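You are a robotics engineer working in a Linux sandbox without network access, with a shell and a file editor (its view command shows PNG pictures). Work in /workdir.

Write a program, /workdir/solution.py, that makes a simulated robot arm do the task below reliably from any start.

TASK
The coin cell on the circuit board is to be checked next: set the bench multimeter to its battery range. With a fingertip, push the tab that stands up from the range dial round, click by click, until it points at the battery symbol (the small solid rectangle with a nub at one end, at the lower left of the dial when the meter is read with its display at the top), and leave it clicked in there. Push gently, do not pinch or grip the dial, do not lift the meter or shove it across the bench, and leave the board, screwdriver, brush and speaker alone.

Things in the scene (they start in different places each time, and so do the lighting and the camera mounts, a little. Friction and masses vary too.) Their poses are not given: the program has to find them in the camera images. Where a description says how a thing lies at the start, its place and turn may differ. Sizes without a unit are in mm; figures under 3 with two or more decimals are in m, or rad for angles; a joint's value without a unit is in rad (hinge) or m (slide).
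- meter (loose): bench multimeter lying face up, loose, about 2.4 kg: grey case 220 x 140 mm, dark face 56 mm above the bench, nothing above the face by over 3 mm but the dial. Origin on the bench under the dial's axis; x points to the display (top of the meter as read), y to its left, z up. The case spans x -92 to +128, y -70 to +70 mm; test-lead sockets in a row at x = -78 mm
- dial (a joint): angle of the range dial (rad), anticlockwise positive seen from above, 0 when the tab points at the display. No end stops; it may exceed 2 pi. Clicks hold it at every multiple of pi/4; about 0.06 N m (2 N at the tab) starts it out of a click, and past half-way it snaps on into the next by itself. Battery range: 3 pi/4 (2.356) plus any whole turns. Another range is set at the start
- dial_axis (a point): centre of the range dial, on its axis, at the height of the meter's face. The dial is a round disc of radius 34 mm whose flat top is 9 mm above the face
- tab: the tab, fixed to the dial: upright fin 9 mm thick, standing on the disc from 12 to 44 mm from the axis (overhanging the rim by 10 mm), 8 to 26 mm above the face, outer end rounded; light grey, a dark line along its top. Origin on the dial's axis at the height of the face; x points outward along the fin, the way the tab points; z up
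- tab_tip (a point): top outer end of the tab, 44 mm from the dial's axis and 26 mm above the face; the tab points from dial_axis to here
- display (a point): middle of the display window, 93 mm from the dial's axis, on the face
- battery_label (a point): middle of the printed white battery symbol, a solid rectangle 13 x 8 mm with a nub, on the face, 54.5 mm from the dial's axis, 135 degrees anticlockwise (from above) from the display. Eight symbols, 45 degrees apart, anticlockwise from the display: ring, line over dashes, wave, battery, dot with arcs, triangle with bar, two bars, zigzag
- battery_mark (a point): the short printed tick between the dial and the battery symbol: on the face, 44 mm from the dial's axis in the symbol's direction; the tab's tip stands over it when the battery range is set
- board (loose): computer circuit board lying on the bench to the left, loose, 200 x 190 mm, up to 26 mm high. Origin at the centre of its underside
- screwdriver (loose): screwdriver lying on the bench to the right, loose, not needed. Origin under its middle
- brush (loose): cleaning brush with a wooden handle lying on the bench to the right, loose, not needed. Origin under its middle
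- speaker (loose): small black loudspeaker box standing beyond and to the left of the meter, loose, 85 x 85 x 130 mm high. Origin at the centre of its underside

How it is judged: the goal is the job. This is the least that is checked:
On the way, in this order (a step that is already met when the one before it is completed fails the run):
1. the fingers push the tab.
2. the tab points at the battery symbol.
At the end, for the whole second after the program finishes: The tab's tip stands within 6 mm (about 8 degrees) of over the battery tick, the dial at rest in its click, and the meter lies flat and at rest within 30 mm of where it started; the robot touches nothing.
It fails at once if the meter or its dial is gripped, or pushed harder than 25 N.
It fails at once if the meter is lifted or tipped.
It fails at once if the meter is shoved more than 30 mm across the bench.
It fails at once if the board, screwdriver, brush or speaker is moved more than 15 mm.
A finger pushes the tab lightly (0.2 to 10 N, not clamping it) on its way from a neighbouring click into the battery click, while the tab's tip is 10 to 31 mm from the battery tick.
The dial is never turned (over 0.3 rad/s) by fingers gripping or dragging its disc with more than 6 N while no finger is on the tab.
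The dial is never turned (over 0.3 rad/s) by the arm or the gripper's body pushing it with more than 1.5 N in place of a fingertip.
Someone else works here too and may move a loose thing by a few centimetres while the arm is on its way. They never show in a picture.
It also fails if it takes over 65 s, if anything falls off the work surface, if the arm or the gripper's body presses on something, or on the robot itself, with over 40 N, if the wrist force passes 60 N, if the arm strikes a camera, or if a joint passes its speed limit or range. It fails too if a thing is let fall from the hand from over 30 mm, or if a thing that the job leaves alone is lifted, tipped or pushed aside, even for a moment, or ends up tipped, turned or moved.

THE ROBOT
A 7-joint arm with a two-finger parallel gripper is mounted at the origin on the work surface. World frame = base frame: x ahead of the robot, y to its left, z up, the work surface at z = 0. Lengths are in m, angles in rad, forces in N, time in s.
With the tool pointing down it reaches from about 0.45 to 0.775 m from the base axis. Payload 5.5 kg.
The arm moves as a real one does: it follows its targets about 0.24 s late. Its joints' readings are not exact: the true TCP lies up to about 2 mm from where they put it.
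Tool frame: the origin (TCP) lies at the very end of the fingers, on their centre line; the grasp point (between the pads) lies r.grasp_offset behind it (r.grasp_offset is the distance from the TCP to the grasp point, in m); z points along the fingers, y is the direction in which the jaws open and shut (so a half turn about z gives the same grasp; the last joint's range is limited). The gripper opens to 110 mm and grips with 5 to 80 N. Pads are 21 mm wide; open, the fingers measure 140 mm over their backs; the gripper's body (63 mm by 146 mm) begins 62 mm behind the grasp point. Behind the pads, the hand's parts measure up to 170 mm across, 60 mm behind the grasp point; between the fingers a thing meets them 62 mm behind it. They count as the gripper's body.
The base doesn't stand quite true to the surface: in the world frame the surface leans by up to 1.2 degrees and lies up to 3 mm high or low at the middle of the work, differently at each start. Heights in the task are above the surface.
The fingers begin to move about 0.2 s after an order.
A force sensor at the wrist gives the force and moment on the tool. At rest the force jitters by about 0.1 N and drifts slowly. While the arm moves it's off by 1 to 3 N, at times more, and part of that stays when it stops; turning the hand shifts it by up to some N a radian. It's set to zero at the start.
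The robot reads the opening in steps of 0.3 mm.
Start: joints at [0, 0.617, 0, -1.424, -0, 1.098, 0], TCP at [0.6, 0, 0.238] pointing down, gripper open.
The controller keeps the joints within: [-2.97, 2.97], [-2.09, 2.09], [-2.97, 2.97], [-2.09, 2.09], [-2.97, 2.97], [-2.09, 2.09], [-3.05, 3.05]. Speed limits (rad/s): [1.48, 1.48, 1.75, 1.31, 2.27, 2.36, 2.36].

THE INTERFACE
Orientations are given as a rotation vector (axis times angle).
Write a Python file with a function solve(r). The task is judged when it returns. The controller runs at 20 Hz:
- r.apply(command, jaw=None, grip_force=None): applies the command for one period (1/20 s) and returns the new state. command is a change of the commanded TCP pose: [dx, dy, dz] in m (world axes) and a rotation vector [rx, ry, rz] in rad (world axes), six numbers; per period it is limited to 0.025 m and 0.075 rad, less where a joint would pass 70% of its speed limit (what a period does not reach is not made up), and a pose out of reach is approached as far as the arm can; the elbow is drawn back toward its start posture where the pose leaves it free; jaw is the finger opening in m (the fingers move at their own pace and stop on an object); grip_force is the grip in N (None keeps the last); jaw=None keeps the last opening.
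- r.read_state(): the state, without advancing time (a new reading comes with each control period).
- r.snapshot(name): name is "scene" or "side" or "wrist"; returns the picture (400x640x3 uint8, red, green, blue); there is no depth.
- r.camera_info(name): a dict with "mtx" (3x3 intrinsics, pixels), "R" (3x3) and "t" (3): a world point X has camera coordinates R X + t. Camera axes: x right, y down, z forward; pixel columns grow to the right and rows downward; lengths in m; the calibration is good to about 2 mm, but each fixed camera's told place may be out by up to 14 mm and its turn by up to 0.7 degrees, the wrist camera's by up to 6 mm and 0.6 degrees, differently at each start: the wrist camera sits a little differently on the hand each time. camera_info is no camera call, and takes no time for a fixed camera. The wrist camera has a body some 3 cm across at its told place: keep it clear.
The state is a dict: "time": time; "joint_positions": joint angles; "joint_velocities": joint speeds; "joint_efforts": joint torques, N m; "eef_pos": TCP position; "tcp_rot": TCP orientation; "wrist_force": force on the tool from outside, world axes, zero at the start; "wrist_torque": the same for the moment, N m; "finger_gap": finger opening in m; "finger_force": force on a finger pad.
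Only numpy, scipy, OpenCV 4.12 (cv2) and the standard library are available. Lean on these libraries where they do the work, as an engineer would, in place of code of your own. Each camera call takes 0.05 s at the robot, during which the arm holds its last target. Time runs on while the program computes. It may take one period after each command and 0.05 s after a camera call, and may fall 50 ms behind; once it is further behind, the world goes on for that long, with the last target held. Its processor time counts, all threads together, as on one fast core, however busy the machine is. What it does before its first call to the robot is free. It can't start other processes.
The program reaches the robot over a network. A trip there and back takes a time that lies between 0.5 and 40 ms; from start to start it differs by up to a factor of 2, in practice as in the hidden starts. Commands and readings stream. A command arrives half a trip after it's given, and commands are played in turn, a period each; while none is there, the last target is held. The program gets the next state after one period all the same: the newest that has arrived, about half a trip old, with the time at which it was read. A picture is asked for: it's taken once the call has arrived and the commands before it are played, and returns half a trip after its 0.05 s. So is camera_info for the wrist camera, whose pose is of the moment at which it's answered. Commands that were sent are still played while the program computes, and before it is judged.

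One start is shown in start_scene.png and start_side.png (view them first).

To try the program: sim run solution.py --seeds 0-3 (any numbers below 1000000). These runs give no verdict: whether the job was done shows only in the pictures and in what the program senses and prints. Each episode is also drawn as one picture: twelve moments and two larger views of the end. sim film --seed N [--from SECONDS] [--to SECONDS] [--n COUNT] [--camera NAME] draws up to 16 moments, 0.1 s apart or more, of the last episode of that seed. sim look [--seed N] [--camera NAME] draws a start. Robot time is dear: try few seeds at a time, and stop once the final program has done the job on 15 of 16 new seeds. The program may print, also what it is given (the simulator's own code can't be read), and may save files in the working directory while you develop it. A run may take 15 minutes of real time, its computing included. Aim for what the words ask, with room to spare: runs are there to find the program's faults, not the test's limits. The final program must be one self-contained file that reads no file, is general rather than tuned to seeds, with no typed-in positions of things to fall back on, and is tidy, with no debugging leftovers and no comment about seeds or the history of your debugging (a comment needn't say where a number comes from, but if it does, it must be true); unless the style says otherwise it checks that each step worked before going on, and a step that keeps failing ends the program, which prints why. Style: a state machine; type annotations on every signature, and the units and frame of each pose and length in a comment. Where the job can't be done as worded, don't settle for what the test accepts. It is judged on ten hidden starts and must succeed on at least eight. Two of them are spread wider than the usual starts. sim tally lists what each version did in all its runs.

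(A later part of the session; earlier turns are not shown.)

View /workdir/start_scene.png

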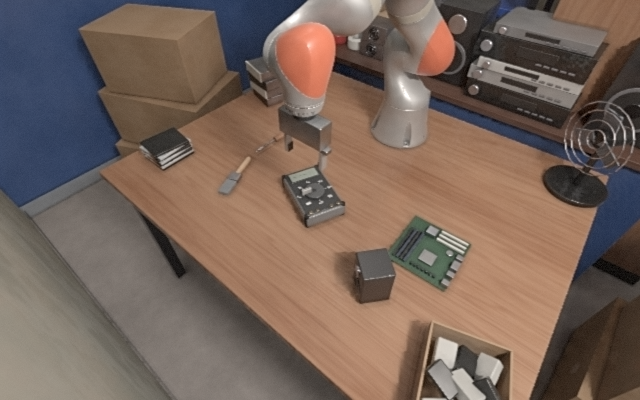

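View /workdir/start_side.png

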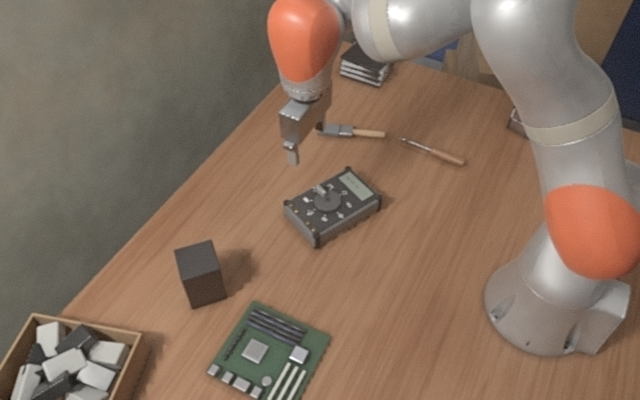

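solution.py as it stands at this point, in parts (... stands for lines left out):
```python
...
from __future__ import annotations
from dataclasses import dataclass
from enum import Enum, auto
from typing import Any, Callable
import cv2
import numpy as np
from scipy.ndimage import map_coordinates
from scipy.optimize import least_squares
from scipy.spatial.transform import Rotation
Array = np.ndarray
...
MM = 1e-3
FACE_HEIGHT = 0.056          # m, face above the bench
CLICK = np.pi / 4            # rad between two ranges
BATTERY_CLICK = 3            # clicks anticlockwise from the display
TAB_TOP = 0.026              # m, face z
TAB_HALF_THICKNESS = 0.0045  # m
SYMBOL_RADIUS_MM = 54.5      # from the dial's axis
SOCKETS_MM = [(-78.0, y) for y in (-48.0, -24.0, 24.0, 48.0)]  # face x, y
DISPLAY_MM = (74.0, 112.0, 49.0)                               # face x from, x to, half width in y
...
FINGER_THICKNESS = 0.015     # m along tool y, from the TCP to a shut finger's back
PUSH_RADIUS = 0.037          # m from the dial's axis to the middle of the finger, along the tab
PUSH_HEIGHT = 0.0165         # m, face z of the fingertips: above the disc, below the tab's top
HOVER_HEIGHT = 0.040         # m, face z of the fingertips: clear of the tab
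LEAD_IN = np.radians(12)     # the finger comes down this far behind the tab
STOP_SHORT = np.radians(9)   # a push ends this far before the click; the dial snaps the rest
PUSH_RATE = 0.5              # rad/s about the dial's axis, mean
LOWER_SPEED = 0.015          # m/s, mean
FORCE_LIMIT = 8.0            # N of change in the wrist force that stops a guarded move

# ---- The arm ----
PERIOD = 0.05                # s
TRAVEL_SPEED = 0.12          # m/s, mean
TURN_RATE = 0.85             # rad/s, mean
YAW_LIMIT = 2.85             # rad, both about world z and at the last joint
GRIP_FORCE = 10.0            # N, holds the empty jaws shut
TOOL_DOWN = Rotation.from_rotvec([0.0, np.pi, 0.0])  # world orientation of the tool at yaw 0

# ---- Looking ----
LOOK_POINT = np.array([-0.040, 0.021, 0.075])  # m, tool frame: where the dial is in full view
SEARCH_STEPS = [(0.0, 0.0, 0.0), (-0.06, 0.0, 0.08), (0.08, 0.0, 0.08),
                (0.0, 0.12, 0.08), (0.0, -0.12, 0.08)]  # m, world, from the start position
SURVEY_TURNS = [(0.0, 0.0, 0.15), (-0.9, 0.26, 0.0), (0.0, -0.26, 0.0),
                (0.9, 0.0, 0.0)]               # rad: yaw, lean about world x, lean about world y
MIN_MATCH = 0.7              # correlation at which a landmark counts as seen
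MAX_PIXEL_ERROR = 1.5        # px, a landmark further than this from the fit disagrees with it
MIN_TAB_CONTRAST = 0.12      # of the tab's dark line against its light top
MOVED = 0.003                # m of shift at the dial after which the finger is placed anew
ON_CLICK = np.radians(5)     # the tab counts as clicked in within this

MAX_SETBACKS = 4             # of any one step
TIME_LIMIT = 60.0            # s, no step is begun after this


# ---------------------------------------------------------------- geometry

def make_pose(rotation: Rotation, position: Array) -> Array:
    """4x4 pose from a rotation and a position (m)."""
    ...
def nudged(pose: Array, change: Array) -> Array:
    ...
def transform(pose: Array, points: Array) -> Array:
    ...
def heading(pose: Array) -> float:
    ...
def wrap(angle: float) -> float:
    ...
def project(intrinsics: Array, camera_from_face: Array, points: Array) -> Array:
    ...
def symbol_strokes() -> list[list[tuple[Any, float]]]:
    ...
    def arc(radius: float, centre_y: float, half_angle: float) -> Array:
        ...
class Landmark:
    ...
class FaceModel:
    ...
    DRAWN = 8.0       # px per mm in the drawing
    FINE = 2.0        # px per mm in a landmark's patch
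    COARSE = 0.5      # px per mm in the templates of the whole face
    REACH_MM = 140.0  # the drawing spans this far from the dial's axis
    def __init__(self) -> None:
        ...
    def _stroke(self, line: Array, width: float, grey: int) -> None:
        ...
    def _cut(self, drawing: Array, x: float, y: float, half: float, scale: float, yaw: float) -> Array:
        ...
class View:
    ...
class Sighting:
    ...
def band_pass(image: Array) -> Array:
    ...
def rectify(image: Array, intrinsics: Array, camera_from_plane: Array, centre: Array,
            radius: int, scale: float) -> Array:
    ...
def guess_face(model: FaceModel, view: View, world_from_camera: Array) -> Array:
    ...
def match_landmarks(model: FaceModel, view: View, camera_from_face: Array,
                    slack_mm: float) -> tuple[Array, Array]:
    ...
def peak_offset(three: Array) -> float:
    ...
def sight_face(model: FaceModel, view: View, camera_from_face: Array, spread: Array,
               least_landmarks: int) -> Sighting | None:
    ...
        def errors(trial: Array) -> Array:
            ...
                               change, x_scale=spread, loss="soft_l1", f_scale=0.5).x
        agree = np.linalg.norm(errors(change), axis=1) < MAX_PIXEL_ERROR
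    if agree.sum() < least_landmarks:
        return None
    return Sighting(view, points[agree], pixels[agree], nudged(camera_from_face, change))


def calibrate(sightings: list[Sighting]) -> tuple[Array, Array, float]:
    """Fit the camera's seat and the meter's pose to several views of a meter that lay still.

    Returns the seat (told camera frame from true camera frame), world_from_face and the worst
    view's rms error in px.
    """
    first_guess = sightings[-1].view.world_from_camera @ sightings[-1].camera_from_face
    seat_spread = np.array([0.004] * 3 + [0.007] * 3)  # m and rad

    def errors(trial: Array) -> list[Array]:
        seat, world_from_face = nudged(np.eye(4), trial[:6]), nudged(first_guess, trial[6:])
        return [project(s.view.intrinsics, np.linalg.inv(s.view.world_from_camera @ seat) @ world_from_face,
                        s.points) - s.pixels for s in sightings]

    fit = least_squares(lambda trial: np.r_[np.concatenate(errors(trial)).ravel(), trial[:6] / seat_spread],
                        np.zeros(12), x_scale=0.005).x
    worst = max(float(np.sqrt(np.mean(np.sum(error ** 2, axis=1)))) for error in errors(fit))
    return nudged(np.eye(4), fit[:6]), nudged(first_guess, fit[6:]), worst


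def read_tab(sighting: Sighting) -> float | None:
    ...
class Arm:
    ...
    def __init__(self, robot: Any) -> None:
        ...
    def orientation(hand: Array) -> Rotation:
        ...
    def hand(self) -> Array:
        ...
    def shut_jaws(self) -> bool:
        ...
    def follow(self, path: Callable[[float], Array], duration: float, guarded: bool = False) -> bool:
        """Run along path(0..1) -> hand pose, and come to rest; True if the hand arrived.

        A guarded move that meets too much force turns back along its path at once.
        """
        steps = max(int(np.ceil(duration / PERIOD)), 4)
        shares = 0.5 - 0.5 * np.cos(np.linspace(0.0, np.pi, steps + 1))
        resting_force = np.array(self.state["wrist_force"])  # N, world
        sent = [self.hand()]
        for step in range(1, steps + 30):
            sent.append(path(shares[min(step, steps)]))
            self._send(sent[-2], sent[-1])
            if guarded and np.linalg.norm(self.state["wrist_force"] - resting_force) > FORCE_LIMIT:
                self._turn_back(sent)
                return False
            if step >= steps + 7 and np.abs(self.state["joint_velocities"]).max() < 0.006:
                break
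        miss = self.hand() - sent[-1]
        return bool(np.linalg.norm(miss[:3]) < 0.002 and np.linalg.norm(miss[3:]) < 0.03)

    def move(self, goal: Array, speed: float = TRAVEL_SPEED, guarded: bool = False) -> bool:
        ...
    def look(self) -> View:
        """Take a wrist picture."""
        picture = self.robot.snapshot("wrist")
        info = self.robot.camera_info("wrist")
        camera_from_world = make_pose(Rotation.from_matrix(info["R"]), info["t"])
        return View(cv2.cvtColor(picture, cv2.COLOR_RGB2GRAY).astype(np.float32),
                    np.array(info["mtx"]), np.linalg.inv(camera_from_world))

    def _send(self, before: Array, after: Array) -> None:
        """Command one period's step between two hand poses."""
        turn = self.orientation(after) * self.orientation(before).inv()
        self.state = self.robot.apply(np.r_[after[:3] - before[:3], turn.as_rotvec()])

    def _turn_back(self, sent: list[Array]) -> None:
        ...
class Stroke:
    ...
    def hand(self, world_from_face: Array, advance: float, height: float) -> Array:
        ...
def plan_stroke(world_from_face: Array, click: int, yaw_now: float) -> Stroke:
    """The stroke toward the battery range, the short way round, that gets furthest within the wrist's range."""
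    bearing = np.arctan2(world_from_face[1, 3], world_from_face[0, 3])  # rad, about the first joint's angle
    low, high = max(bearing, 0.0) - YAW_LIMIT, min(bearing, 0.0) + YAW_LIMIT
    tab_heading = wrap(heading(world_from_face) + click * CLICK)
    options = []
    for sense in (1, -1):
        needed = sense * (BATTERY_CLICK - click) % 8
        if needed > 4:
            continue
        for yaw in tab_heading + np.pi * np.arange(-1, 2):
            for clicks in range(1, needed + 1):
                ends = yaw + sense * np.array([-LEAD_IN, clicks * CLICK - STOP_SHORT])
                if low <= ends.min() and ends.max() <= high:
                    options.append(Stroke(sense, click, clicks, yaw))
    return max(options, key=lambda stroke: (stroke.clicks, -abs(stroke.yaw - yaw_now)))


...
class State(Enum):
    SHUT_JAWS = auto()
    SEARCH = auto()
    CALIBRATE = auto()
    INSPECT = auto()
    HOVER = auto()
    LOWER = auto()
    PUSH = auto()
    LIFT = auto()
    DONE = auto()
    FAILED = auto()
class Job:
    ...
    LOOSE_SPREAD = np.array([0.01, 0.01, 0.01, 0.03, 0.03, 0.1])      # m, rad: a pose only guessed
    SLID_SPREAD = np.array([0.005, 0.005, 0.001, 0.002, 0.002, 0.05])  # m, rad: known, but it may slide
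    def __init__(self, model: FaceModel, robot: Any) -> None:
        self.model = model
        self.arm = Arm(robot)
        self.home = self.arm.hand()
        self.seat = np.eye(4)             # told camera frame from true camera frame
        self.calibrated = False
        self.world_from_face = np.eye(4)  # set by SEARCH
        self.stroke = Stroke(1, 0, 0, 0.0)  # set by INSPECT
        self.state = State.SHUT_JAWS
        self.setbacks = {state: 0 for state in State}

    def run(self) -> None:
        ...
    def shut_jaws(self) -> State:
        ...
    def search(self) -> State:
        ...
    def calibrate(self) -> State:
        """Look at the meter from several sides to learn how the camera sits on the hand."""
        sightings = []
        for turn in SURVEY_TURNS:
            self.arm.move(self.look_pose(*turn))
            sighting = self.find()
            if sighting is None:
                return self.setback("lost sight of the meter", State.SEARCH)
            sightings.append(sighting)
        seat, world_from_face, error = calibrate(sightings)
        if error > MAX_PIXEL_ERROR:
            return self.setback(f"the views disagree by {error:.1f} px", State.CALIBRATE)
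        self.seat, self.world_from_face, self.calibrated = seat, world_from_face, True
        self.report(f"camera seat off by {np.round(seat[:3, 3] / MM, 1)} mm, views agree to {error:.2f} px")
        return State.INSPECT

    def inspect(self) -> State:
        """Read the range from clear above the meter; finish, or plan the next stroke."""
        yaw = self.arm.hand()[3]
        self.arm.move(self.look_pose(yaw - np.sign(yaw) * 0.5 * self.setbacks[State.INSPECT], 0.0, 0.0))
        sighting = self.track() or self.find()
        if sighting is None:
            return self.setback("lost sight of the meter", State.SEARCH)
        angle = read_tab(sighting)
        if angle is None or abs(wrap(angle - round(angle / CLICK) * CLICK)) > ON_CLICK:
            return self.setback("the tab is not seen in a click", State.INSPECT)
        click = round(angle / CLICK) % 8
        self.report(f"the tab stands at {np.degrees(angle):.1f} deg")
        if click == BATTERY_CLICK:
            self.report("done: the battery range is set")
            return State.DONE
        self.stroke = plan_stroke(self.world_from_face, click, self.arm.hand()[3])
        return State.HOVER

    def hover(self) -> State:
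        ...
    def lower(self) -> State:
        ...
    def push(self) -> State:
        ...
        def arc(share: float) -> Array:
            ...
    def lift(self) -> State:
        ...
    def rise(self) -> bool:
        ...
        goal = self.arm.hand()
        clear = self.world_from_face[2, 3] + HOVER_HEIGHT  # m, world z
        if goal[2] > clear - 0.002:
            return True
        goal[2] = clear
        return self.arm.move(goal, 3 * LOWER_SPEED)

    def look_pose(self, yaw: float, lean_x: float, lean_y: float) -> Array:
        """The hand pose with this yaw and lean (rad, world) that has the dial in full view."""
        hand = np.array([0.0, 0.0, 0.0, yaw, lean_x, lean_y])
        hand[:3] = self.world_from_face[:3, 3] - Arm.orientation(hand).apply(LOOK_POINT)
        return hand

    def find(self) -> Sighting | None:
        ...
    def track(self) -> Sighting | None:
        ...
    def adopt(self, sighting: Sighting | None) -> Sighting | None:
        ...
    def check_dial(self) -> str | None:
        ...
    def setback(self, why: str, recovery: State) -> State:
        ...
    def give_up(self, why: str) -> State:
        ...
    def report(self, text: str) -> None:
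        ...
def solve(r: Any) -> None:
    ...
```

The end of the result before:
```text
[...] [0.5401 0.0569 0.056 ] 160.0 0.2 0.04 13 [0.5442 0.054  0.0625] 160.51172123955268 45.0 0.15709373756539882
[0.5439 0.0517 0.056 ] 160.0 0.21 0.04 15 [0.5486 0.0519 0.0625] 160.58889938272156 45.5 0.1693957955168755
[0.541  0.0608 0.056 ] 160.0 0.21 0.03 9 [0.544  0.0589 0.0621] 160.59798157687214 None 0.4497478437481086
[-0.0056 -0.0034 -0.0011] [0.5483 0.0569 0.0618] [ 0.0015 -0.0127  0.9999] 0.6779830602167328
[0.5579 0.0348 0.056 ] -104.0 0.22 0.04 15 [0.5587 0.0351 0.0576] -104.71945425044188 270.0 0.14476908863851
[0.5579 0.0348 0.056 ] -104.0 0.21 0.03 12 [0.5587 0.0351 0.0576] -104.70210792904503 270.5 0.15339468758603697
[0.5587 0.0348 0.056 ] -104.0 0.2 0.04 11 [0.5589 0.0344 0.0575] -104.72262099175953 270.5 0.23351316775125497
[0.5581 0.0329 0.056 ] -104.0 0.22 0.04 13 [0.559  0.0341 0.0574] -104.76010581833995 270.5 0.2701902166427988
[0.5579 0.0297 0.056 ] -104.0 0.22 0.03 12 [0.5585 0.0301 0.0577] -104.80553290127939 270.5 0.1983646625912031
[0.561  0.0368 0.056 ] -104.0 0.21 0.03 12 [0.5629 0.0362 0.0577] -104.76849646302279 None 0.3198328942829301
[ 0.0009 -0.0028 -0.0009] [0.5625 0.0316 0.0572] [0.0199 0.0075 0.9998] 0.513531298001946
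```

```bash
cd /workdir; cat > wrap_tail.py <<'E'

import pickle as _p, time as _t
class _Log:
    def __init__(s,r): s.r=r; s.states=[]; s.pics=[]; s.im=None; s.grasp_offset=r.grasp_offset
    def read_state(s): return s.r.read_state()
    def apply(s,*a,**k):
        st=s.r.apply(*a,**k); s.states.append((s.job.state.name,st)); return st
    def snapshot(s,n): s.im=s.r.snapshot(n); return s.im
    def camera_info(s,n):
        c=s.r.camera_info(n); s.pics.append((s.im,c,s.r.read_state(),s.job.state.name,s.job.seat.copy(),s.job.world_from_face.copy())); return c
def solve(r):
    m=FaceModel(); L=_Log(r); L.job=Job(m,L)
    try: L.job.run()
    finally:
        n='data/r_%d.pkl'%(_t.time()*1000); print(n); _p.dump((L.pics,L.states),open(n,'wb'))
E
cat solution.py wrap_tail.py > dev.py; sim run dev.py --seeds 0-2
```

```text
seed 0: ran (30.57 s, 0.39 s of it while the program computed)
  peaks (forces smoothed over 0.04 s; joint_speed as a share of its limit): {'wrist_N': 3.23, 'joint_speed': 0.62}
  printed:
     11.4 s  CALIBRATE: camera seat off by [-3.3 -3.8  0.5] mm, views agree to 0.69 px
     13.5 s  INSPECT: the tab stands at 45.5 deg
     22.1 s  PUSH: clicked in at 90 deg
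     25.2 s  PUSH: clicked in at 135 deg
     29.2 s  INSPECT: the tab stands at 135.0 deg
     29.2 s  INSPECT: done: the battery range is set
    data/r_1799215353599.pkl
seed 1: ran (33.93 s, 0.48 s of it while the program computed)
  peaks (forces smoothed over 0.04 s; joint_speed as a share of its limit): {'wrist_N': 2.52, 'joint_speed': 0.61}
  printed:
     11.4 s  CALIBRATE: camera seat off by [ 2.5 -3.2 -0.1] mm, views agree to 0.62 px
     13.4 s  INSPECT: the tab stands at 270.0 deg
     22.4 s  PUSH: clicked in at 225 deg
     25.5 s  PUSH: clicked in at 180 deg
     28.6 s  PUSH: clicked in at 135 deg
     32.6 s  INSPECT: the tab stands at 135.0 deg
     32.6 s  INSPECT: done: the battery range is set
    data/r_1799215356916.pkl
seed 2: ran (33.98 s, 0.47 s of it while the program computed)
  peaks (forces smoothed over 0.04 s; joint_speed as a share of its limit): {'wrist_N': 3.04, 'joint_speed': 0.64}
  printed:
     11.6 s  CALIBRATE: camera seat off by [-2.2 -4.6 -2.3] mm, views agree to 0.70 px
     13.7 s  INSPECT: the tab stands at 0.5 deg
     22.4 s  PUSH: clicked in at 45 deg
     25.5 s  PUSH: clicked in at 90 deg
     28.6 s  PUSH: clicked in at 135 deg
     32.6 s  INSPECT: the tab stands at 134.5 deg
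     32.6 s  INSPECT: done: the battery range is set
    data/r_1799215357582.pkl
seed 0 drawn, picture: /workdir/pics/film_5_0.png
seed 1 drawn, picture: /workdir/pics/film_5_1.png
seed 2 drawn, picture: /workdir/pics/film_5_2.png
3 run
```

```bash
cd /workdir; cat > ana.py <<'E'
import pickle,sys,cv2,numpy as np
from solution import *
np.set_printoptions(precision=2,suppress=True,linewidth=200)
M=FaceModel()
def mk(im,ci): return View(cv2.cvtColor(im,cv2.COLOR_RGB2GRAY).astype(np.float32),ci['mtx'],np.linalg.inv(make_pose(Rotation.from_matrix(ci['R']),ci['t'])))
def load(f): return pickle.load(open(f,'rb'))
if __name__=='__main__':
  for f in sys.argv[1:]:
    P,S=load(f);print(f)
    for im,ci,s,name,seat,w in P: print(name,round(s['time'],1),w[:3,3]*1e3,round(np.degrees(heading(w)),2))
    P=P[-8:]
    ims=[p[0][...,::-1] for p in P]
    cv2.imwrite(f[-8:-4]+'.png',np.vstack([np.hstack(ims[i:i+2]) for i in range(0,8,2)]))
    w=P[-2][5];first=None
    for n,s in S:
        if n in('PUSH',):
            p=transform(np.linalg.inv(w),s['eef_pos']);
            if first is None: first=s['wrist_force']
            if f==sys.argv[1]: print(round(s['time'],2),p*1e3,round(np.degrees(np.arctan2(p[1],p[0])+np.arctan2(19.5,37)),1),s['wrist_force']-first,round(np.abs(s['joint_velocities']).max(),4),s['finger_gap'],s['finger_force'])
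E
python3 ana.py data/r_*
```

View /workdir/pics/film_5_1.png

View /workdir/7582.png

```text
data/r_1799215353599.pkl
SEARCH 1.4 [0. 0. 0.] 0.0
CALIBRATE 3.2 [544.03  55.64  62.83] 160.59
CALIBRATE 5.9 [544.54  54.5   62.43] 160.4
CALIBRATE 8.8 [543.82  57.97  62.28] 160.39
CALIBRATE 11.5 [543.82  54.64  62.34] 160.42
INSPECT 13.5 [548.49  56.87  60.05] 160.37
HOVER 15.8 [548.73  56.88  60.16] 160.41
LOWER 19.0 [548.62  56.15  60.01] 160.32
PUSH 22.2 [548.62  55.72  59.96] 160.35
PUSH 25.3 [549.1   56.07  59.57] 160.34
INSPECT 29.3 [549.34  56.78  59.7 ] 160.34
19.01 [42.18  3.89 16.81] 33.1 [0. 0. 0.] 0.0063 0.000586 0.0
19.06 [42.18  3.89 16.81] 33.1 [-0.03 -0.06  0.16] 0.0074 0.000586 0.0
19.11 [42.18  3.91 16.81] 33.1 [ 0.01 -0.08  0.23] 0.0108 0.000586 0.0
19.16 [42.18  3.97 16.81] 33.2 [-0.16  0.04  0.33] 0.0357 0.000586 0.0
19.21 [42.16  4.1  16.81] 33.3 [-0.12  0.23  0.41] 0.068 0.000586 0.0
19.26 [42.14  4.32 16.81] 33.6 [-0.36  0.21  0.16] 0.1094 0.000586 0.0
19.31 [42.1   4.65 16.81] 34.1 [-0.41  0.02  0.11] 0.154 0.000586 0.0
19.36 [42.05  5.09 16.81] 34.7 [-0.21 -0.27 -0.66] 0.2041 0.000586 0.0
19.41 [41.96  5.66 16.81] 35.5 [-0.01  0.05 -0.27] 0.2535 0.000586 0.0
19.46 [41.86  6.34 16.81] 36.4 [-0.28  0.4   0.05] 0.304 0.000586 0.0
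19.51 [41.72  7.14 16.81] 37.5 [ 0.22 -0.08  0.41] 0.3539 0.000586 0.0
19.56 [41.53  8.06 16.81] 38.8 [ 0.27 -0.15 -0.02] 0.4014 0.000586 0.0
19.61 [41.31  9.07 16.81] 40.2 [ 0.22  0.84 -0.55] 0.4469 0.000586 0.0
19.66 [41.03 10.18 16.8 ] 41.7 [-0.5   0.84  0.12] 0.4902 0.000586 0.0
19.71 [40.7  11.37 16.8 ] 43.4 [-0.41 -0.16  0.09] 0.5283 0.000586 0.0
19.76 [40.32 12.61 16.81] 45.2 [-1.29  1.94  0.83] 0.5625 0.000586 1.0544241910247365
19.81 [39.92 13.85 16.81] 46.9 [-1.31  2.06  0.49] 0.5916 0.000586 1.138039013821981
19.86 [39.43 15.2  16.81] 48.9 [-1.87  1.45  0.22] 0.6172 0.000586 1.1070364161787438
19.91 [38.86 16.6  16.81] 50.9 [-1.87  1.39  1.27] 0.6381 0.000586 1.067526433907915
19.96 [38.21 18.   16.81] 53.0 [-1.79  1.22  2.04] 0.6528 0.000586 1.0117432964761974
20.01 [37.49 19.41 16.82] 55.2 [-1.64  1.58  0.77] 0.662 0.000586 0.9216792372487248
20.06 [36.72 20.79 16.83] 57.3 [-1.58  1.16  0.25] 0.6666 0.000586 0.8146832099009771
20.11 [35.9  22.14 16.84] 59.5 [-0.78 -0.02  1.2 ] 0.6651 0.000586 0.692517185525503
20.16 [35.04 23.45 16.85] 61.6 [-1.42 -0.36  1.42] 0.6578 0.000586 0.5588637796608964
20.21 [34.15 24.7  16.86] 63.7 [-1.89  0.53  1.5 ] 0.6448 0.000586 0.4178689045875217
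20.26 [33.25 25.9  16.87] 65.7 [-0.92  0.13  0.9 ] 0.6279 0.000586 0.2848046178405639
20.31 [32.35 27.03 16.87] 67.7 [-0.82  0.63 -0.11] 0.6044 0.000586 0.15872392190431128
20.36 [31.46 28.09 16.88] 69.5 [-1.83 -0.71 -0.3 ] 0.5759 0.000586 0.0474795976333553
20.41 [30.6  29.06 16.89] 71.3 [-1.1  -0.05  0.11] 0.5428 0.000586 0.0
20.46 [29.77 29.93 16.9 ] 72.9 [-1.53 -0.32  0.04] 0.5064 0.000586 0.0
20.51 [28.99 30.71 16.91] 74.4 [-1.74 -0.79 -0.04] 0.4643 0.000586 0.0
20.56 [28.28 31.4  16.92] 75.8 [-1.1  -0.41 -0.09] 0.4192 0.000586 0.0
20.61 [27.64 31.99 16.93] 77.0 [-0.63 -0.5  -0.18] 0.3702 0.000586 0.0
20.66 [27.08 32.49 16.93] 78.0 [-0.97 -0.94 -0.27] 0.3189 0.000586 0.0
20.71 [26.62 32.9  16.94] 78.8 [-1.1  -0.71 -0.5 ] 0.2641 0.000586 0.0
20.76 [26.26 33.22 16.94] 79.5 [-1.7  -0.66 -0.38] 0.2111 0.000586 0.0
20.81 [25.98 33.48 16.95] 80.0 [-1.77 -0.89  0.2 ] 0.1658 0.000586 0.0
20.86 [25.81 33.58 16.95] 80.2 [-1.26 -0.81  0.28] 0.1302 0.000586 0.0
20.91 [25.67 33.71 16.95] 80.5 [-1.45 -0.82 -0.18] 0.1041 0.000586 0.0
20.96 [25.56 33.8  16.95] 80.7 [-1.31 -0.72  0.12] 0.0854 0.000586 0.0
21.01 [25.49 33.85 16.95] 80.8 [-1.59 -0.49  0.11] 0.0705 0.000586 0.0
21.06 [25.45 33.9  16.96] 80.9 [-1.48 -0.74  0.16] 0.0601 0.000586 0.0
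21.11 [25.43 33.92 16.95] 80.9 [-1.25 -0.63  0.36] 0.0533 0.000586 0.0
21.16 [25.41 33.94 16.95] 81.0 [-1.37 -0.62  0.19] 0.0477 0.000586 0.0
21.21 [25.4  33.95 16.95] 81.0 [-1.45 -0.62  0.25] 0.0464 0.000586 0.0
21.26 [25.39 33.96 16.95] 81.0 [-1.34 -0.61  0.29] 0.0458 0.000586 0.0
21.31 [25.38 33.97 16.95] 81.0 [-1.54 -0.54  0.14] 0.0464 0.000586 0.0
21.36 [25.37 33.96 16.96] 81.0 [-1.43 -0.5   0.31] 0.0451 0.000586 0.0
21.41 [25.37 33.97 16.95] 81.0 [-1.55 -0.34  0.36] 0.0446 0.000586 0.0
21.46 [25.37 33.97 16.96] 81.0 [-1.45 -0.4   0.18] 0.045 0.000586 0.0
21.51 [25.37 33.97 16.95] 81.0 [-1.5  -0.42  0.21] 0.0431 0.000586 0.0
21.56 [25.37 33.97 16.95] 81.0 [-1.43 -0.47  0.23] 0.0429 0.000586 0.0
21.61 [25.36 33.97 16.96] 81.0 [-1.48 -0.45  0.21] 0.043 0.000586 0.0
21.66 [25.37 33.97 16.95] 81.0 [-1.45 -0.44  0.2 ] 0.0418 0.000586 0.0
21.71 [25.36 33.98 16.95] 81.0 [-1.44 -0.47  0.12] 0.0418 0.000586 0.0
21.76 [25.36 33.97 16.95] 81.0 [-1.46 -0.42  0.25] 0.0401 0.000586 0.0
21.81 [25.36 33.97 16.96] 81.0 [-1.44 -0.47  0.16] 0.0396 0.000586 0.0
21.86 [25.37 33.97 16.96] 81.0 [-1.41 -0.56  0.32] 0.0388 0.000586 0.0
21.91 [25.37 33.97 16.96] 81.0 [-1.42 -0.47  0.29] 0.0401 0.000586 0.0
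21.96 [25.36 33.97 16.96] 81.0 [-1.32 -0.37  0.19] 0.0392 0.000586 0.0
22.01 [25.36 33.97 16.96] 81.0 [-1.41 -0.43  0.29] 0.037 0.000586 0.0
22.06 [25.36 33.97 16.96] 81.0 [-1.41 -0.42  0.31] 0.0361 0.000586 0.0
22.11 [25.36 33.97 16.96] 81.0 [-1.38 -0.47  0.22] 0.0373 0.000586 0.0
22.23 [25.37 33.97 16.96] 81.0 [-1.47 -0.45  0.26] 0.0296 0.000586 0.0
22.27 [25.36 33.97 16.96] 81.0 [-1.49 -0.47  0.27] 0.0243 0.000586 0.0
22.32 [25.34 33.98 16.96] 81.1 [-1.36 -0.35  0.17] 0.038 0.000586 0.0
22.38 [25.29 34.02 16.96] 81.2 [-1.39 -0.08  0.31] 0.0646 0.000586 0.0
22.43 [25.18 34.12 16.96] 81.4 [-1.36 -0.23  0.25] 0.0997 0.000586 0.0
22.48 [24.98 34.23 16.96] 81.7 [-1.51 -0.4   0.1 ] 0.1417 0.000586 0.0
22.52 [24.7  34.43 16.95] 82.1 [-1.44 -0.29  0.15] 0.1901 0.000586 0.0
22.57 [24.31 34.68 16.94] 82.8 [-1.89 -0.43  0.54] 0.2406 0.000586 0.0
22.62 [23.82 34.99 16.93] 83.6 [-2.27 -1.02  0.19] 0.2933 0.000586 0.0
22.68 [23.21 35.37 16.92] 84.5 [-1.71 -0.97  0.12] 0.3451 0.000586 0.0
22.73 [22.49 35.8  16.91] 85.7 [-2.   -0.91  0.8 ] 0.3946 0.000586 0.0
22.77 [21.66 36.27 16.89] 86.9 [-1.79 -1.07  0.22] 0.4426 0.000586 0.0
22.82 [20.72 36.77 16.87] 88.4 [-1.31 -0.02 -0.19] 0.4877 0.000586 0.0
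22.88 [19.72 37.29 16.84] 89.9 [-2.85  0.91  1.27] 0.5275 0.000586 1.0126444982673632
22.93 [18.66 37.83 16.81] 91.5 [-4.56  0.21  3.32] 0.5642 0.000586 1.1559802271131048
22.98 [17.44 38.37 16.79] 93.3 [-5.25 -0.72  1.82] 0.5949 0.000586 1.1347932607966982
23.02 [16.13 38.9  16.77] 95.3 [-5.04 -0.62  1.95] 0.6207 0.000586 1.0961338461899572
23.07 [14.74 39.4  16.74] 97.3 [-4.76 -1.55  3.11] 0.6412 0.000586 1.0434869278105907
23.12 [13.29 39.86 16.72] 99.3 [-4.1  -0.94  2.69] 0.6551 0.000586 0.9648919389792354
23.18 [11.8  40.28 16.69] 101.5 [-4.82 -0.96  1.29] 0.6637 0.000586 0.870382754410457
23.23 [10.28 40.64 16.67] 103.6 [-4.23 -1.3   1.77] 0.6678 0.000586 0.7589146023019566
23.27 [ 8.75 40.95 16.65] 105.7 [-3.43 -1.86  1.38] 0.6636 0.000586 0.6392220060661202
23.32 [ 7.23 41.2  16.63] 107.8 [-2.84 -1.44  1.21] 0.654 0.000586 0.508230143595938
23.38 [ 5.72 41.39 16.61] 109.9 [-2.38 -1.55  1.03] 0.6393 0.000586 0.3676573242773884
23.43 [ 4.26 41.54 16.6 ] 111.9 [-2.4  -1.33  1.21] 0.6187 0.000586 0.22871681384913245
23.48 [ 2.85 41.63 16.59] 113.9 [-2.07 -2.28  0.2 ] 0.5925 0.000586 0.09466032262935187
23.52 [ 1.51 41.69 16.57] 115.7 [-1.49 -1.06 -0.76] 0.5603 0.000586 6.927515057555242e-18
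23.57 [ 0.27 41.71 16.56] 117.4 [-1.04 -1.91  0.02] 0.5233 0.000586 0.0
23.62 [-0.87 41.71 16.55] 119.0 [-1.18 -1.76  0.38] 0.4828 0.000586 0.0
23.68 [-1.9  41.69 16.54] 120.4 [-3.38 -1.87  0.07] 0.4376 0.000586 0.0
23.73 [-2.81 41.65 16.53] 121.7 [-1.97 -2.07  0.57] 0.3875 0.000586 0.0
23.77 [-3.59 41.6  16.52] 122.7 [-1.71 -1.53  0.73] 0.3372 0.000586 0.0
23.82 [-4.23 41.56 16.51] 123.6 [-0.88 -2.11  0.38] 0.2821 0.000586 0.0
23.88 [-4.73 41.52 16.5 ] 124.3 [-1.76 -2.28  0.41] 0.2263 0.000586 0.0
23.93 [-5.11 41.49 16.5 ] 124.8 [-1.52 -2.45 -0.  ] 0.1812 0.000586 0.0
23.98 [-5.37 41.46 16.5 ] 125.2 [-1.67 -2.45  0.01] 0.1456 0.000586 0.0
24.02 [-5.56 41.45 16.5 ] 125.4 [-1.97 -1.88 -0.15] 0.1189 0.000586 0.0
24.07 [-5.7  41.43 16.5 ] 125.6 [-1.74 -1.91 -0.5 ] 0.0983 0.000586 0.0
24.12 [-5.79 41.42 16.5 ] 125.7 [-1.64 -2.15 -0.08] 0.0853 0.000586 0.0
24.18 [-5.84 41.42 16.49] 125.8 [-1.76 -2.17  0.12] 0.074 0.000586 0.0
24.23 [-5.88 41.41 16.49] 125.9 [-1.55 -2.24  0.26] 0.067 0.000586 0.0
24.27 [-5.91 41.41 16.49] 125.9 [-1.66 -2.26  0.25] 0.0657 0.000586 0.0
24.32 [-5.92 41.4  16.49] 125.9 [-1.7  -2.31  0.31] 0.0645 0.000586 0.0
24.38 [-5.94 41.4  16.49] 126.0 [-1.74 -2.26  0.05] 0.064 0.000586 0.0
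24.43 [-5.95 41.4  16.49] 126.0 [-1.67 -2.35  0.23] 0.0635 0.000586 0.0
24.48 [-5.95 41.4  16.49] 126.0 [-1.83 -2.32  0.2 ] 0.0638 0.000586 0.0
24.52 [-5.96 41.4  16.49] 126.0 [-1.77 -2.34  0.22] 0.0626 0.000586 0.0
24.57 [-5.96 41.4  16.49] 126.0 [-1.73 -2.31  0.18] 0.0601 0.000586 0.0
24.62 [-5.96 41.4  16.5 ] 126.0 [-1.65 -2.29  0.25] 0.0608 0.000586 0.0
24.68 [-5.96 41.4  16.49] 126.0 [-1.66 -2.26  0.29] 0.0589 0.000586 0.0
24.73 [-5.96 41.4  16.49] 126.0 [-1.94 -2.22  0.17] 0.0576 0.000586 0.0
24.77 [-5.96 41.4  16.49] 126.0 [-1.86 -2.23  0.22] 0.0574 0.000586 0.0
24.82 [-5.96 41.4  16.49] 126.0 [-1.79 -2.21  0.16] 0.0566 0.000586 0.0
24.88 [-5.96 41.4  16.49] 126.0 [-1.83 -2.25  0.21] 0.055 0.000586 0.0
24.93 [-5.97 41.4  16.5 ] 126.0 [-1.85 -2.22  0.22] 0.0547 0.000586 0.0
24.98 [-5.97 41.4  16.49] 126.0 [-1.74 -2.32  0.2 ] 0.0539 0.000586 0.0
25.02 [-5.97 41.4  16.5 ] 126.0 [-1.77 -2.26  0.21] 0.0521 0.000586 0.0
25.07 [-5.97 41.4  16.5 ] 126.0 [-1.8  -2.33  0.24] 0.052 0.000586 0.0
25.12 [-5.97 41.4  16.5 ] 126.0 [-1.83 -2.32  0.29] 0.0507 0.000586 0.0
25.18 [-5.97 41.4  16.5 ] 126.0 [-1.84 -2.31  0.22] 0.0499 0.000586 0.0
25.23 [-5.97 41.4  16.5 ] 126.0 [-1.78 -2.27  0.17] 0.0498 0.000586 0.0
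data/r_1799215356916.pkl
SEARCH 1.4 [0. 0. 0.] 0.0
CALIBRATE 3.1 [558.73  35.13  57.57] -104.71
CALIBRATE 5.8 [559.2   34.46  57.6 ] -104.81
CALIBRATE 8.7 [562.8   35.46  58.63] -104.75
CALIBRATE 11.5 [558.69  34.32  56.62] -104.86
INSPECT 13.5 [562.59  31.54  56.32] -104.95
HOVER 16.1 [562.87  31.6   56.5 ] -104.93
LOWER 19.3 [562.75  31.11  56.31] -104.97
PUSH 22.5 [562.68  30.94  56.24] -104.98
PUSH 25.6 [562.39  31.08  56.16] -105.03
PUSH 28.7 [562.51  31.49  56.58] -104.96
INSPECT 32.6 [562.71  32.    56.36] -104.99
data/r_1799215357582.pkl
SEARCH 1.4 [0. 0. 0.] 0.0
CALIBRATE 3.3 [526.33   0.45  56.06] -157.89
CALIBRATE 6.1 [526.33  -0.43  56.31] -157.94
CALIBRATE 8.9 [526.15   4.97  55.97] -157.89
CALIBRATE 11.7 [525.86  -0.71  56.27] -157.95
INSPECT 13.7 [531.7    2.52  56.15] -157.86
HOVER 16.1 [531.92   2.67  56.14] -157.86
LOWER 19.2 [531.55   2.14  56.44] -157.92
PUSH 22.4 [531.47   1.9   56.36] -157.89
PUSH 25.5 [531.83   1.87  56.02] -157.9
PUSH 28.7 [532.13   2.23  55.85] -157.88
INSPECT 32.7 [532.19   2.73  55.88] -157.85
```

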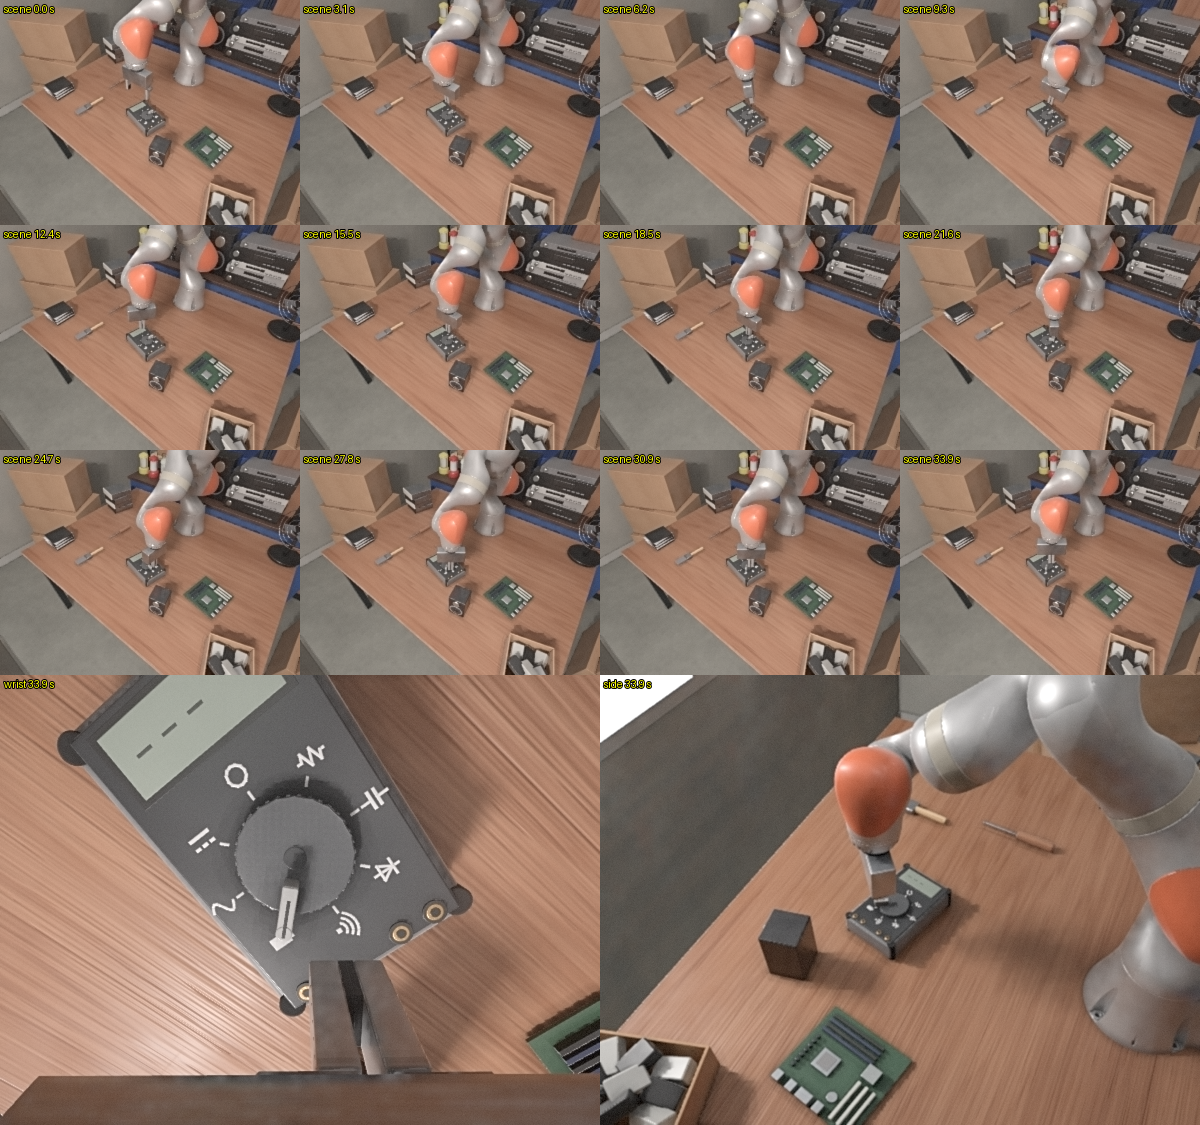

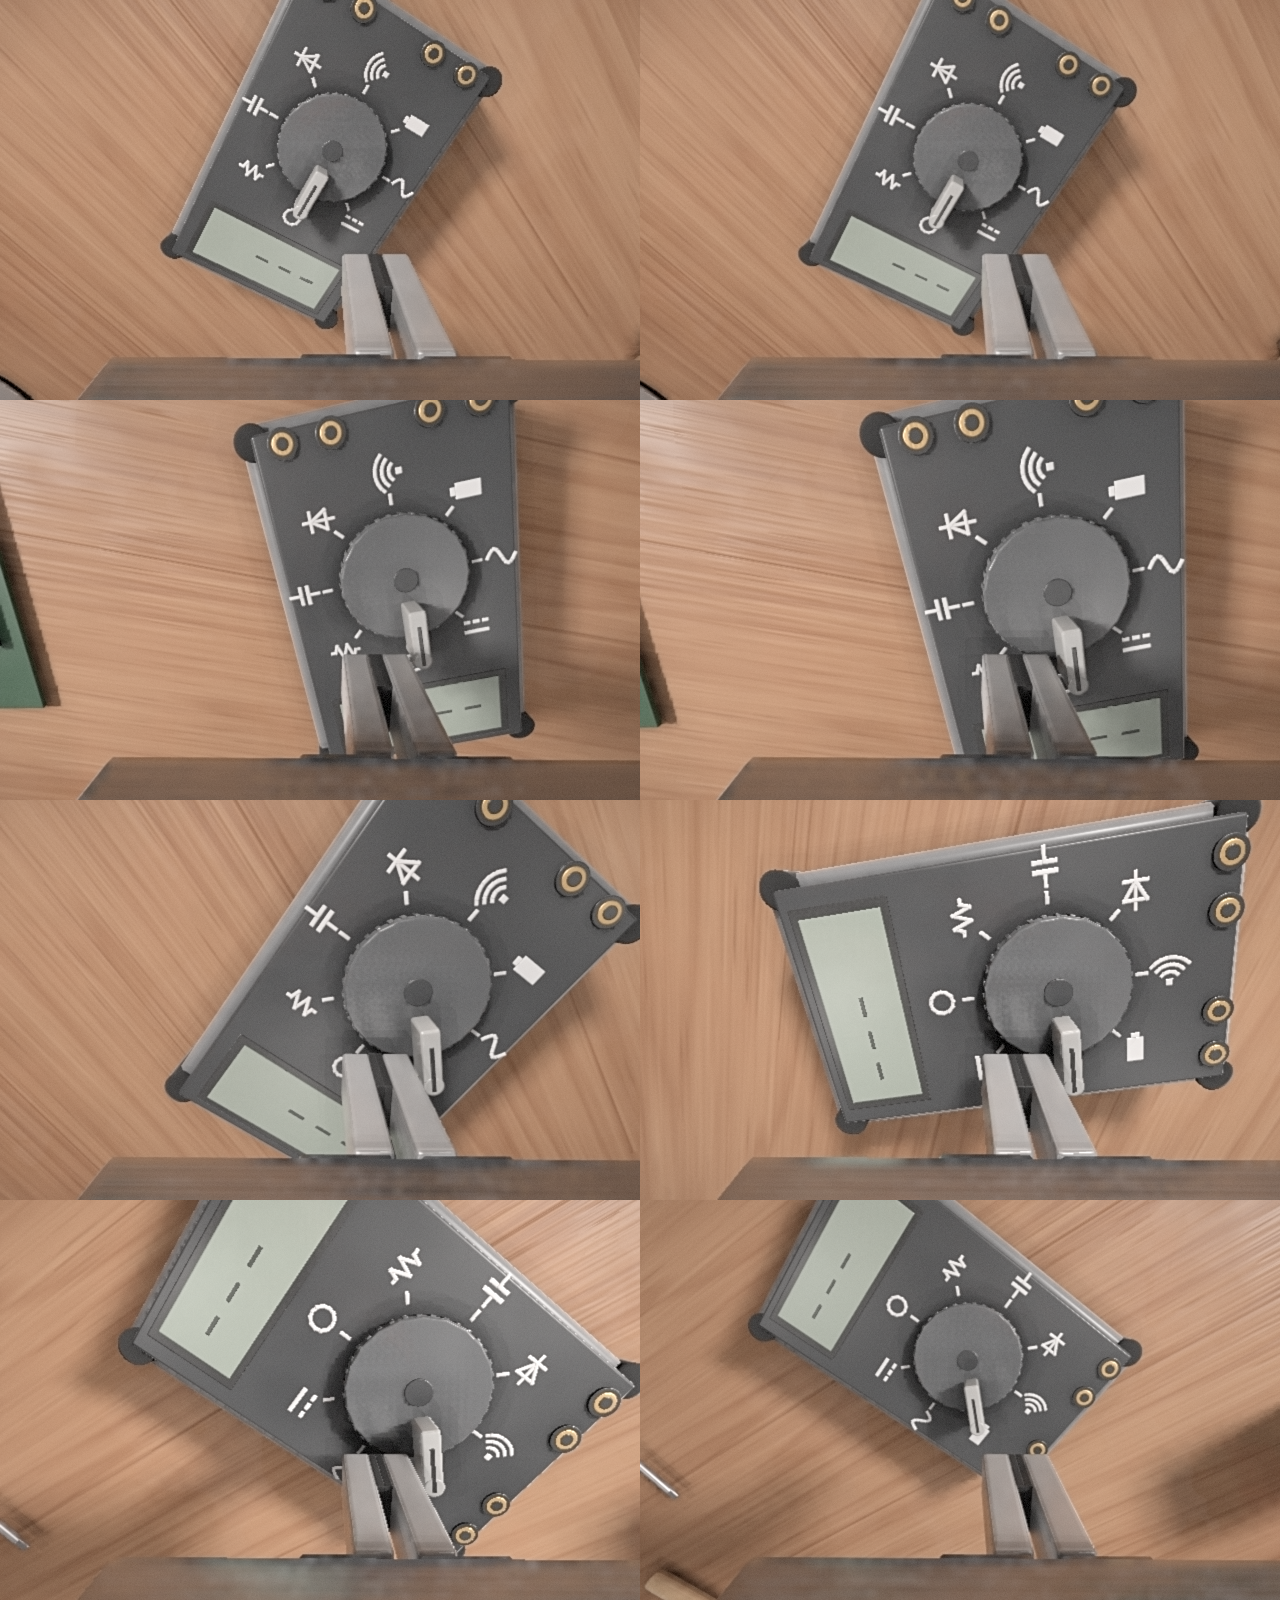

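```bash
cd /workdir; cat > lens.py <<'E'
from ana import *
import glob
np.set_printoptions(precision=3)
L=np.array([l.point for l in M.landmarks]); RES={i:[] for i in range(len(L))}
for f in sorted(glob.glob('data/r_*')):
    P,_=load(f);seat,w=P[-1][4:6];S=[]
    for im,ci,*_ in P:
        v=mk(im,ci);s=sight_face(M,v,np.linalg.inv(v.world_from_camera@seat)@w,Job.LOOSE_SPREAD,4)
        if s:S.append(s)
    def err(x,m):
        se=nudged(np.eye(4),x[:6]);ww=nudged(w,x[6:12]);o=[]
        for s in S:
            q=transform(np.linalg.inv(s.view.world_from_camera@se)@ww,s.points);q=q[:,:2]/q[:,2:]
            q=q*(1+m[1]*x[13]*(q**2).sum(1,keepdims=True));K=s.view.intrinsics
            o.append(q*K[0,0]*(1+m[0]*x[12])+K[:2,2]+m[2]*x[14:16]*300-s.pixels)
        return np.concatenate(o).ravel()
    for m in((0,0,0),(1,0,0),(1,1,0),(1,1,1)):
        r=least_squares(lambda x:np.r_[err(x,m),x*1e-2],np.zeros(16),x_scale=.005)
        print(m,round(np.std(err(r.x,m)),3),r.x[:3]*1e3,np.degrees(r.x[3:6]),nudged(w,r.x[6:12])[:3,3]*1e3,r.x[12:])
E
python3 lens.py
```

```text
(0, 0, 0) 0.429 [-6.136 -4.595  0.824] [0.05  0.835 0.196] [548.532  56.97   59.827] [0. 0. 0. 0.]
(1, 0, 0) 0.428 [-6.129 -4.625  0.66 ] [0.043 0.83  0.211] [548.53   56.97   59.826] [0.001 0.    0.    0.   ]
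(1, 1, 0) 0.41 [-6.149 -4.637  1.655] [0.044 0.839 0.22 ] [548.52   56.973  59.852] [-0.002 -0.008  0.     0.   ]
(1, 1, 1) 0.396 [-6.23  -4.761  1.091] [-0.01   0.503  0.286] [548.495  56.937  59.916] [ 0.001 -0.012 -0.007  0.   ]
(0, 0, 0) 0.476 [ 1.139 -3.032 -0.021] [ 0.195  0.368 -0.011] [562.745  31.623  56.243] [0. 0. 0. 0.]
(1, 0, 0) 0.475 [ 1.132 -3.043  0.322] [ 0.194  0.372 -0.023] [562.75   31.627  56.242] [-0.002  0.     0.     0.   ]
(1, 1, 0) 0.458 [ 1.101 -3.147  1.305] [ 0.164  0.383 -0.014] [562.747  31.638  56.261] [-0.005 -0.01   0.     0.   ]
(1, 1, 1) 0.43 [ 1.019 -3.087  1.088] [-0.118  0.094  0.039] [562.77   31.616  56.295] [-0.004 -0.011 -0.006  0.006]
(0, 0, 0) 0.456 [-3.752 -5.14  -2.222] [-0.058  0.173 -0.526] [531.688   2.68   56.143] [0. 0. 0. 0.]
(1, 0, 0) 0.456 [-3.751 -5.172 -2.509] [-0.065  0.171 -0.509] [531.686   2.681  56.142] [0.002 0.    0.    0.   ]
(1, 1, 0) 0.435 [-3.671 -5.163 -1.375] [-0.058  0.147 -0.551] [531.678   2.696  56.14 ] [-0.002 -0.009  0.     0.   ]
(1, 1, 1) 0.413 [-3.81  -5.301 -1.732] [-0.108 -0.225 -0.48 ] [531.678   2.655  56.148] [ 0.001 -0.014 -0.008  0.   ]
```

```bash
cd /workdir; python3 - <<'E'
s=open('solution.py').read()
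def rep(a,b):
    global s
    assert s.count(a)==1,a
    s=s.replace(a,b)
rep('''FORCE_LIMIT = 8.0            # N of change in the wrist force that stops a guarded move
''','''WRIST_FORCE_LIMIT = 9.0      # N of change in the wrist force that stops a guarded move
FINGER_FORCE_LIMIT = 4.0     # N on a finger that stops a guarded move
''')
rep('''SURVEY_TURNS = [(0.0, 0.0, 0.15), (-0.9, 0.26, 0.0), (0.0, -0.26, 0.0),
                (0.9, 0.0, 0.0)]               # rad: yaw, lean about world x, lean about world y
''','''# Calibration views: yaw, lean about world x, lean about world y (rad), extra distance (m).
SURVEY = [(0.0, 0.0, 0.15, 0.08), (-0.9, 0.26, 0.0, 0.0), (0.0, -0.26, 0.0, 0.03), (0.9, 0.0, 0.0, -0.015)]
MAX_SEAT_ERROR = 0.014       # m, a calibration that moves the camera further is not believed
''')
rep("MAX_SETBACKS = 4 ","MAX_SETBACKS = 6 ")
rep("TIME_LIMIT = 60.0","TIME_LIMIT = 59.0")
rep('''        for step in range(1, steps + 30):
''','''        for step in range(1, steps + 25):
''')
rep('''            if guarded and np.linalg.norm(self.state["wrist_force"] - resting_force) > FORCE_LIMIT:
                self._turn_back(sent)
                return False
            if step >= steps + 7 and np.abs(self.state["joint_velocities"]).max() < 0.006:
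                break
        miss = self.hand() - sent[-1]
        return bool(np.linalg.norm(miss[:3]) < 0.002 and np.linalg.norm(miss[3:]) < 0.03)
''','''            if guarded and (np.linalg.norm(self.state["wrist_force"] - resting_force) > WRIST_FORCE_LIMIT
                            or self.state["finger_force"] > FINGER_FORCE_LIMIT):
                self._turn_back(sent)
                return False
            if step >= steps + 8 and self._is_at(sent[-1], 0.0003, 0.002):
                break
        return self._is_at(sent[-1], 0.002, 0.03)
''')
rep('''    def _send(self''','''    def _is_at(self, goal: Array, distance: float, angle: float) -> bool:
        """Whether the hand is within distance (m) and angle (rad) of a hand pose."""
        miss = self.hand() - goal
        return bool(np.linalg.norm(miss[:3]) < distance and np.linalg.norm(miss[3:]) < angle)

    def _send(self''')
a=s.index('        """Look at the meter from several sides'); b=s.index('        self.seat, self.world_from_face, self.calibrated =')
s=s[:a]+'''        """Take the next view from another side, until the latest ones tell how the camera sits on the hand."""
        self.arm.move(self.look_pose(*SURVEY[len(self.survey) % len(SURVEY)]))
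        sighting = self.find()
        if sighting is None:
            return self.setback("lost sight of the meter", State.SEARCH)
        self.survey.append(sighting)
        if len(self.survey) < len(SURVEY):
            return State.CALIBRATE
        seat, world_from_face, error = fit_seat(self.survey[-len(SURVEY):])
        if error > MAX_PIXEL_ERROR or np.linalg.norm(seat[:3, 3]) > MAX_SEAT_ERROR:
            return self.setback(f"the views disagree ({error:.1f} px); the meter may have moved", State.CALIBRATE)
'''+s[b:]
rep("def calibrate(sightings:","def fit_seat(sightings:")
rep('''        self.calibrated = False
''','''        self.calibrated = False
        self.survey: list[Sighting] = []
''')
rep('''lean_x: float, lean_y: float) -> Array:
        """The hand pose with this yaw and lean (rad, world) that has the dial in full view."""''','''lean_x: float = 0.0, lean_y: float = 0.0, further: float = 0.0) -> Array:
        """The hand pose with this yaw and lean (rad, world) that has the dial in full view.

        further draws the hand back along its fingers (m).
        """''')
rep("apply(LOOK_POINT)","apply(LOOK_POINT + [0.0, 0.0, further])")
rep("self.setbacks[State.INSPECT], 0.0, 0.0))","self.setbacks[State.INSPECT]))")
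open('solution.py','w').write(s)
E
sed 's/key=lambda stroke: (stroke.clicks, -abs(stroke.yaw - yaw_now))/key=lambda stroke: (np.cos(stroke.yaw-tab_heading)>0,stroke.clicks)/' solution.py | cat - wrap_tail.py > dev.py; mkdir -p old; mv data/r_* old; sim run dev.py --seeds 3-6
```

```text
seed 3: ran (29.25 s, 0.5 s of it while the program computed)
  peaks (forces smoothed over 0.04 s; joint_speed as a share of its limit): {'wrist_N': 1.11, 'joint_speed': 0.63}
  printed:
      9.0 s  CALIBRATE: camera seat off by [-3.4 -0.5  2.1] mm, views agree to 0.69 px
     10.8 s  INSPECT: the tab stands at 179.5 deg
     12.3 s  HOVER: the tab is not seen at 180 deg
     14.0 s  INSPECT: the tab stands at 179.5 deg
     15.5 s  HOVER: the tab is not seen at 180 deg
     17.1 s  INSPECT: the tab stands at 179.5 deg
     18.6 s  HOVER: the tab is not seen at 180 deg
     20.2 s  INSPECT: the tab stands at 179.5 deg
     21.7 s  HOVER: the tab is not seen at 180 deg
     23.3 s  INSPECT: the tab stands at 179.5 deg
     24.8 s  HOVER: the tab is not seen at 180 deg
     26.4 s  INSPECT: the tab stands at 179.5 deg
     27.9 s  HOVER: giving up: the tab is not seen at 180 deg
    data/r_1799215490340.pkl
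seed 4: ran (32.86 s, 0.43 s of it while the program computed)
  peaks (forces smoothed over 0.04 s; joint_speed as a share of its limit): {'wrist_N': 2.48, 'joint_speed': 0.6}
  printed:
      9.0 s  CALIBRATE: camera seat off by [-3.4  2.3 -4.3] mm, views agree to 0.62 px
     10.2 s  INSPECT: the tab stands at 359.5 deg
     17.7 s  PUSH: the tab is not seen at 45 deg
     20.2 s  INSPECT: the tab stands at 45.0 deg
     26.2 s  PUSH: clicked in at 90 deg
     28.3 s  PUSH: clicked in at 135 deg
     31.5 s  INSPECT: the tab stands at 135.0 deg
     31.5 s  INSPECT: done: the battery range is set
    data/r_1799215494568.pkl
seed 5: ran (30.2 s, 0.47 s of it while the program computed)
  peaks (forces smoothed over 0.04 s; joint_speed as a share of its limit): {'wrist_N': 1.1, 'joint_speed': 0.62}
  printed:
      9.2 s  CALIBRATE: camera seat off by [-4.9  4.4 -1.6] mm, views agree to 0.66 px
     11.0 s  INSPECT: the tab stands at 179.0 deg
     13.4 s  HOVER: the tab is not seen at 180 deg
     14.9 s  INSPECT: the tab stands at 179.5 deg
     16.5 s  HOVER: the tab is not seen at 180 deg
     18.0 s  INSPECT: the tab stands at 179.5 deg
     19.6 s  HOVER: the tab is not seen at 180 deg
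     21.1 s  INSPECT: the tab stands at 179.5 deg
     22.7 s  HOVER: the tab is not seen at 180 deg
     24.2 s  INSPECT: the tab stands at 179.5 deg
     25.8 s  HOVER: the tab is not seen at 180 deg
     27.3 s  INSPECT: the tab stands at 179.5 deg
     28.8 s  HOVER: giving up: the tab is not seen at 180 deg
    data/r_1799215490341.pkl
seed 6: ran (20.69 s, 0.47 s of it while the program computed)
  peaks (forces smoothed over 0.04 s; joint_speed as a share of its limit): {'wrist_N': 2.15, 'joint_speed': 0.61}
  printed:
      9.6 s  CALIBRATE: camera seat off by [-4.5 -1.6  3.8] mm, views agree to 0.79 px
     11.3 s  INSPECT: the tab stands at 90.5 deg
     17.2 s  PUSH: clicked in at 135 deg
     19.3 s  INSPECT: the tab stands at 135.0 deg
     19.3 s  INSPECT: done: the battery range is set
    data/r_1799215478260.pkl
seed 3 drawn, picture: /workdir/pics/film_9_3.png
seed 4 drawn, picture: /workdir/pics/film_9_4.png
seed 5 drawn, picture: /workdir/pics/film_9_5.png
seed 6 drawn, picture: /workdir/pics/film_9_6.png
4 run
```

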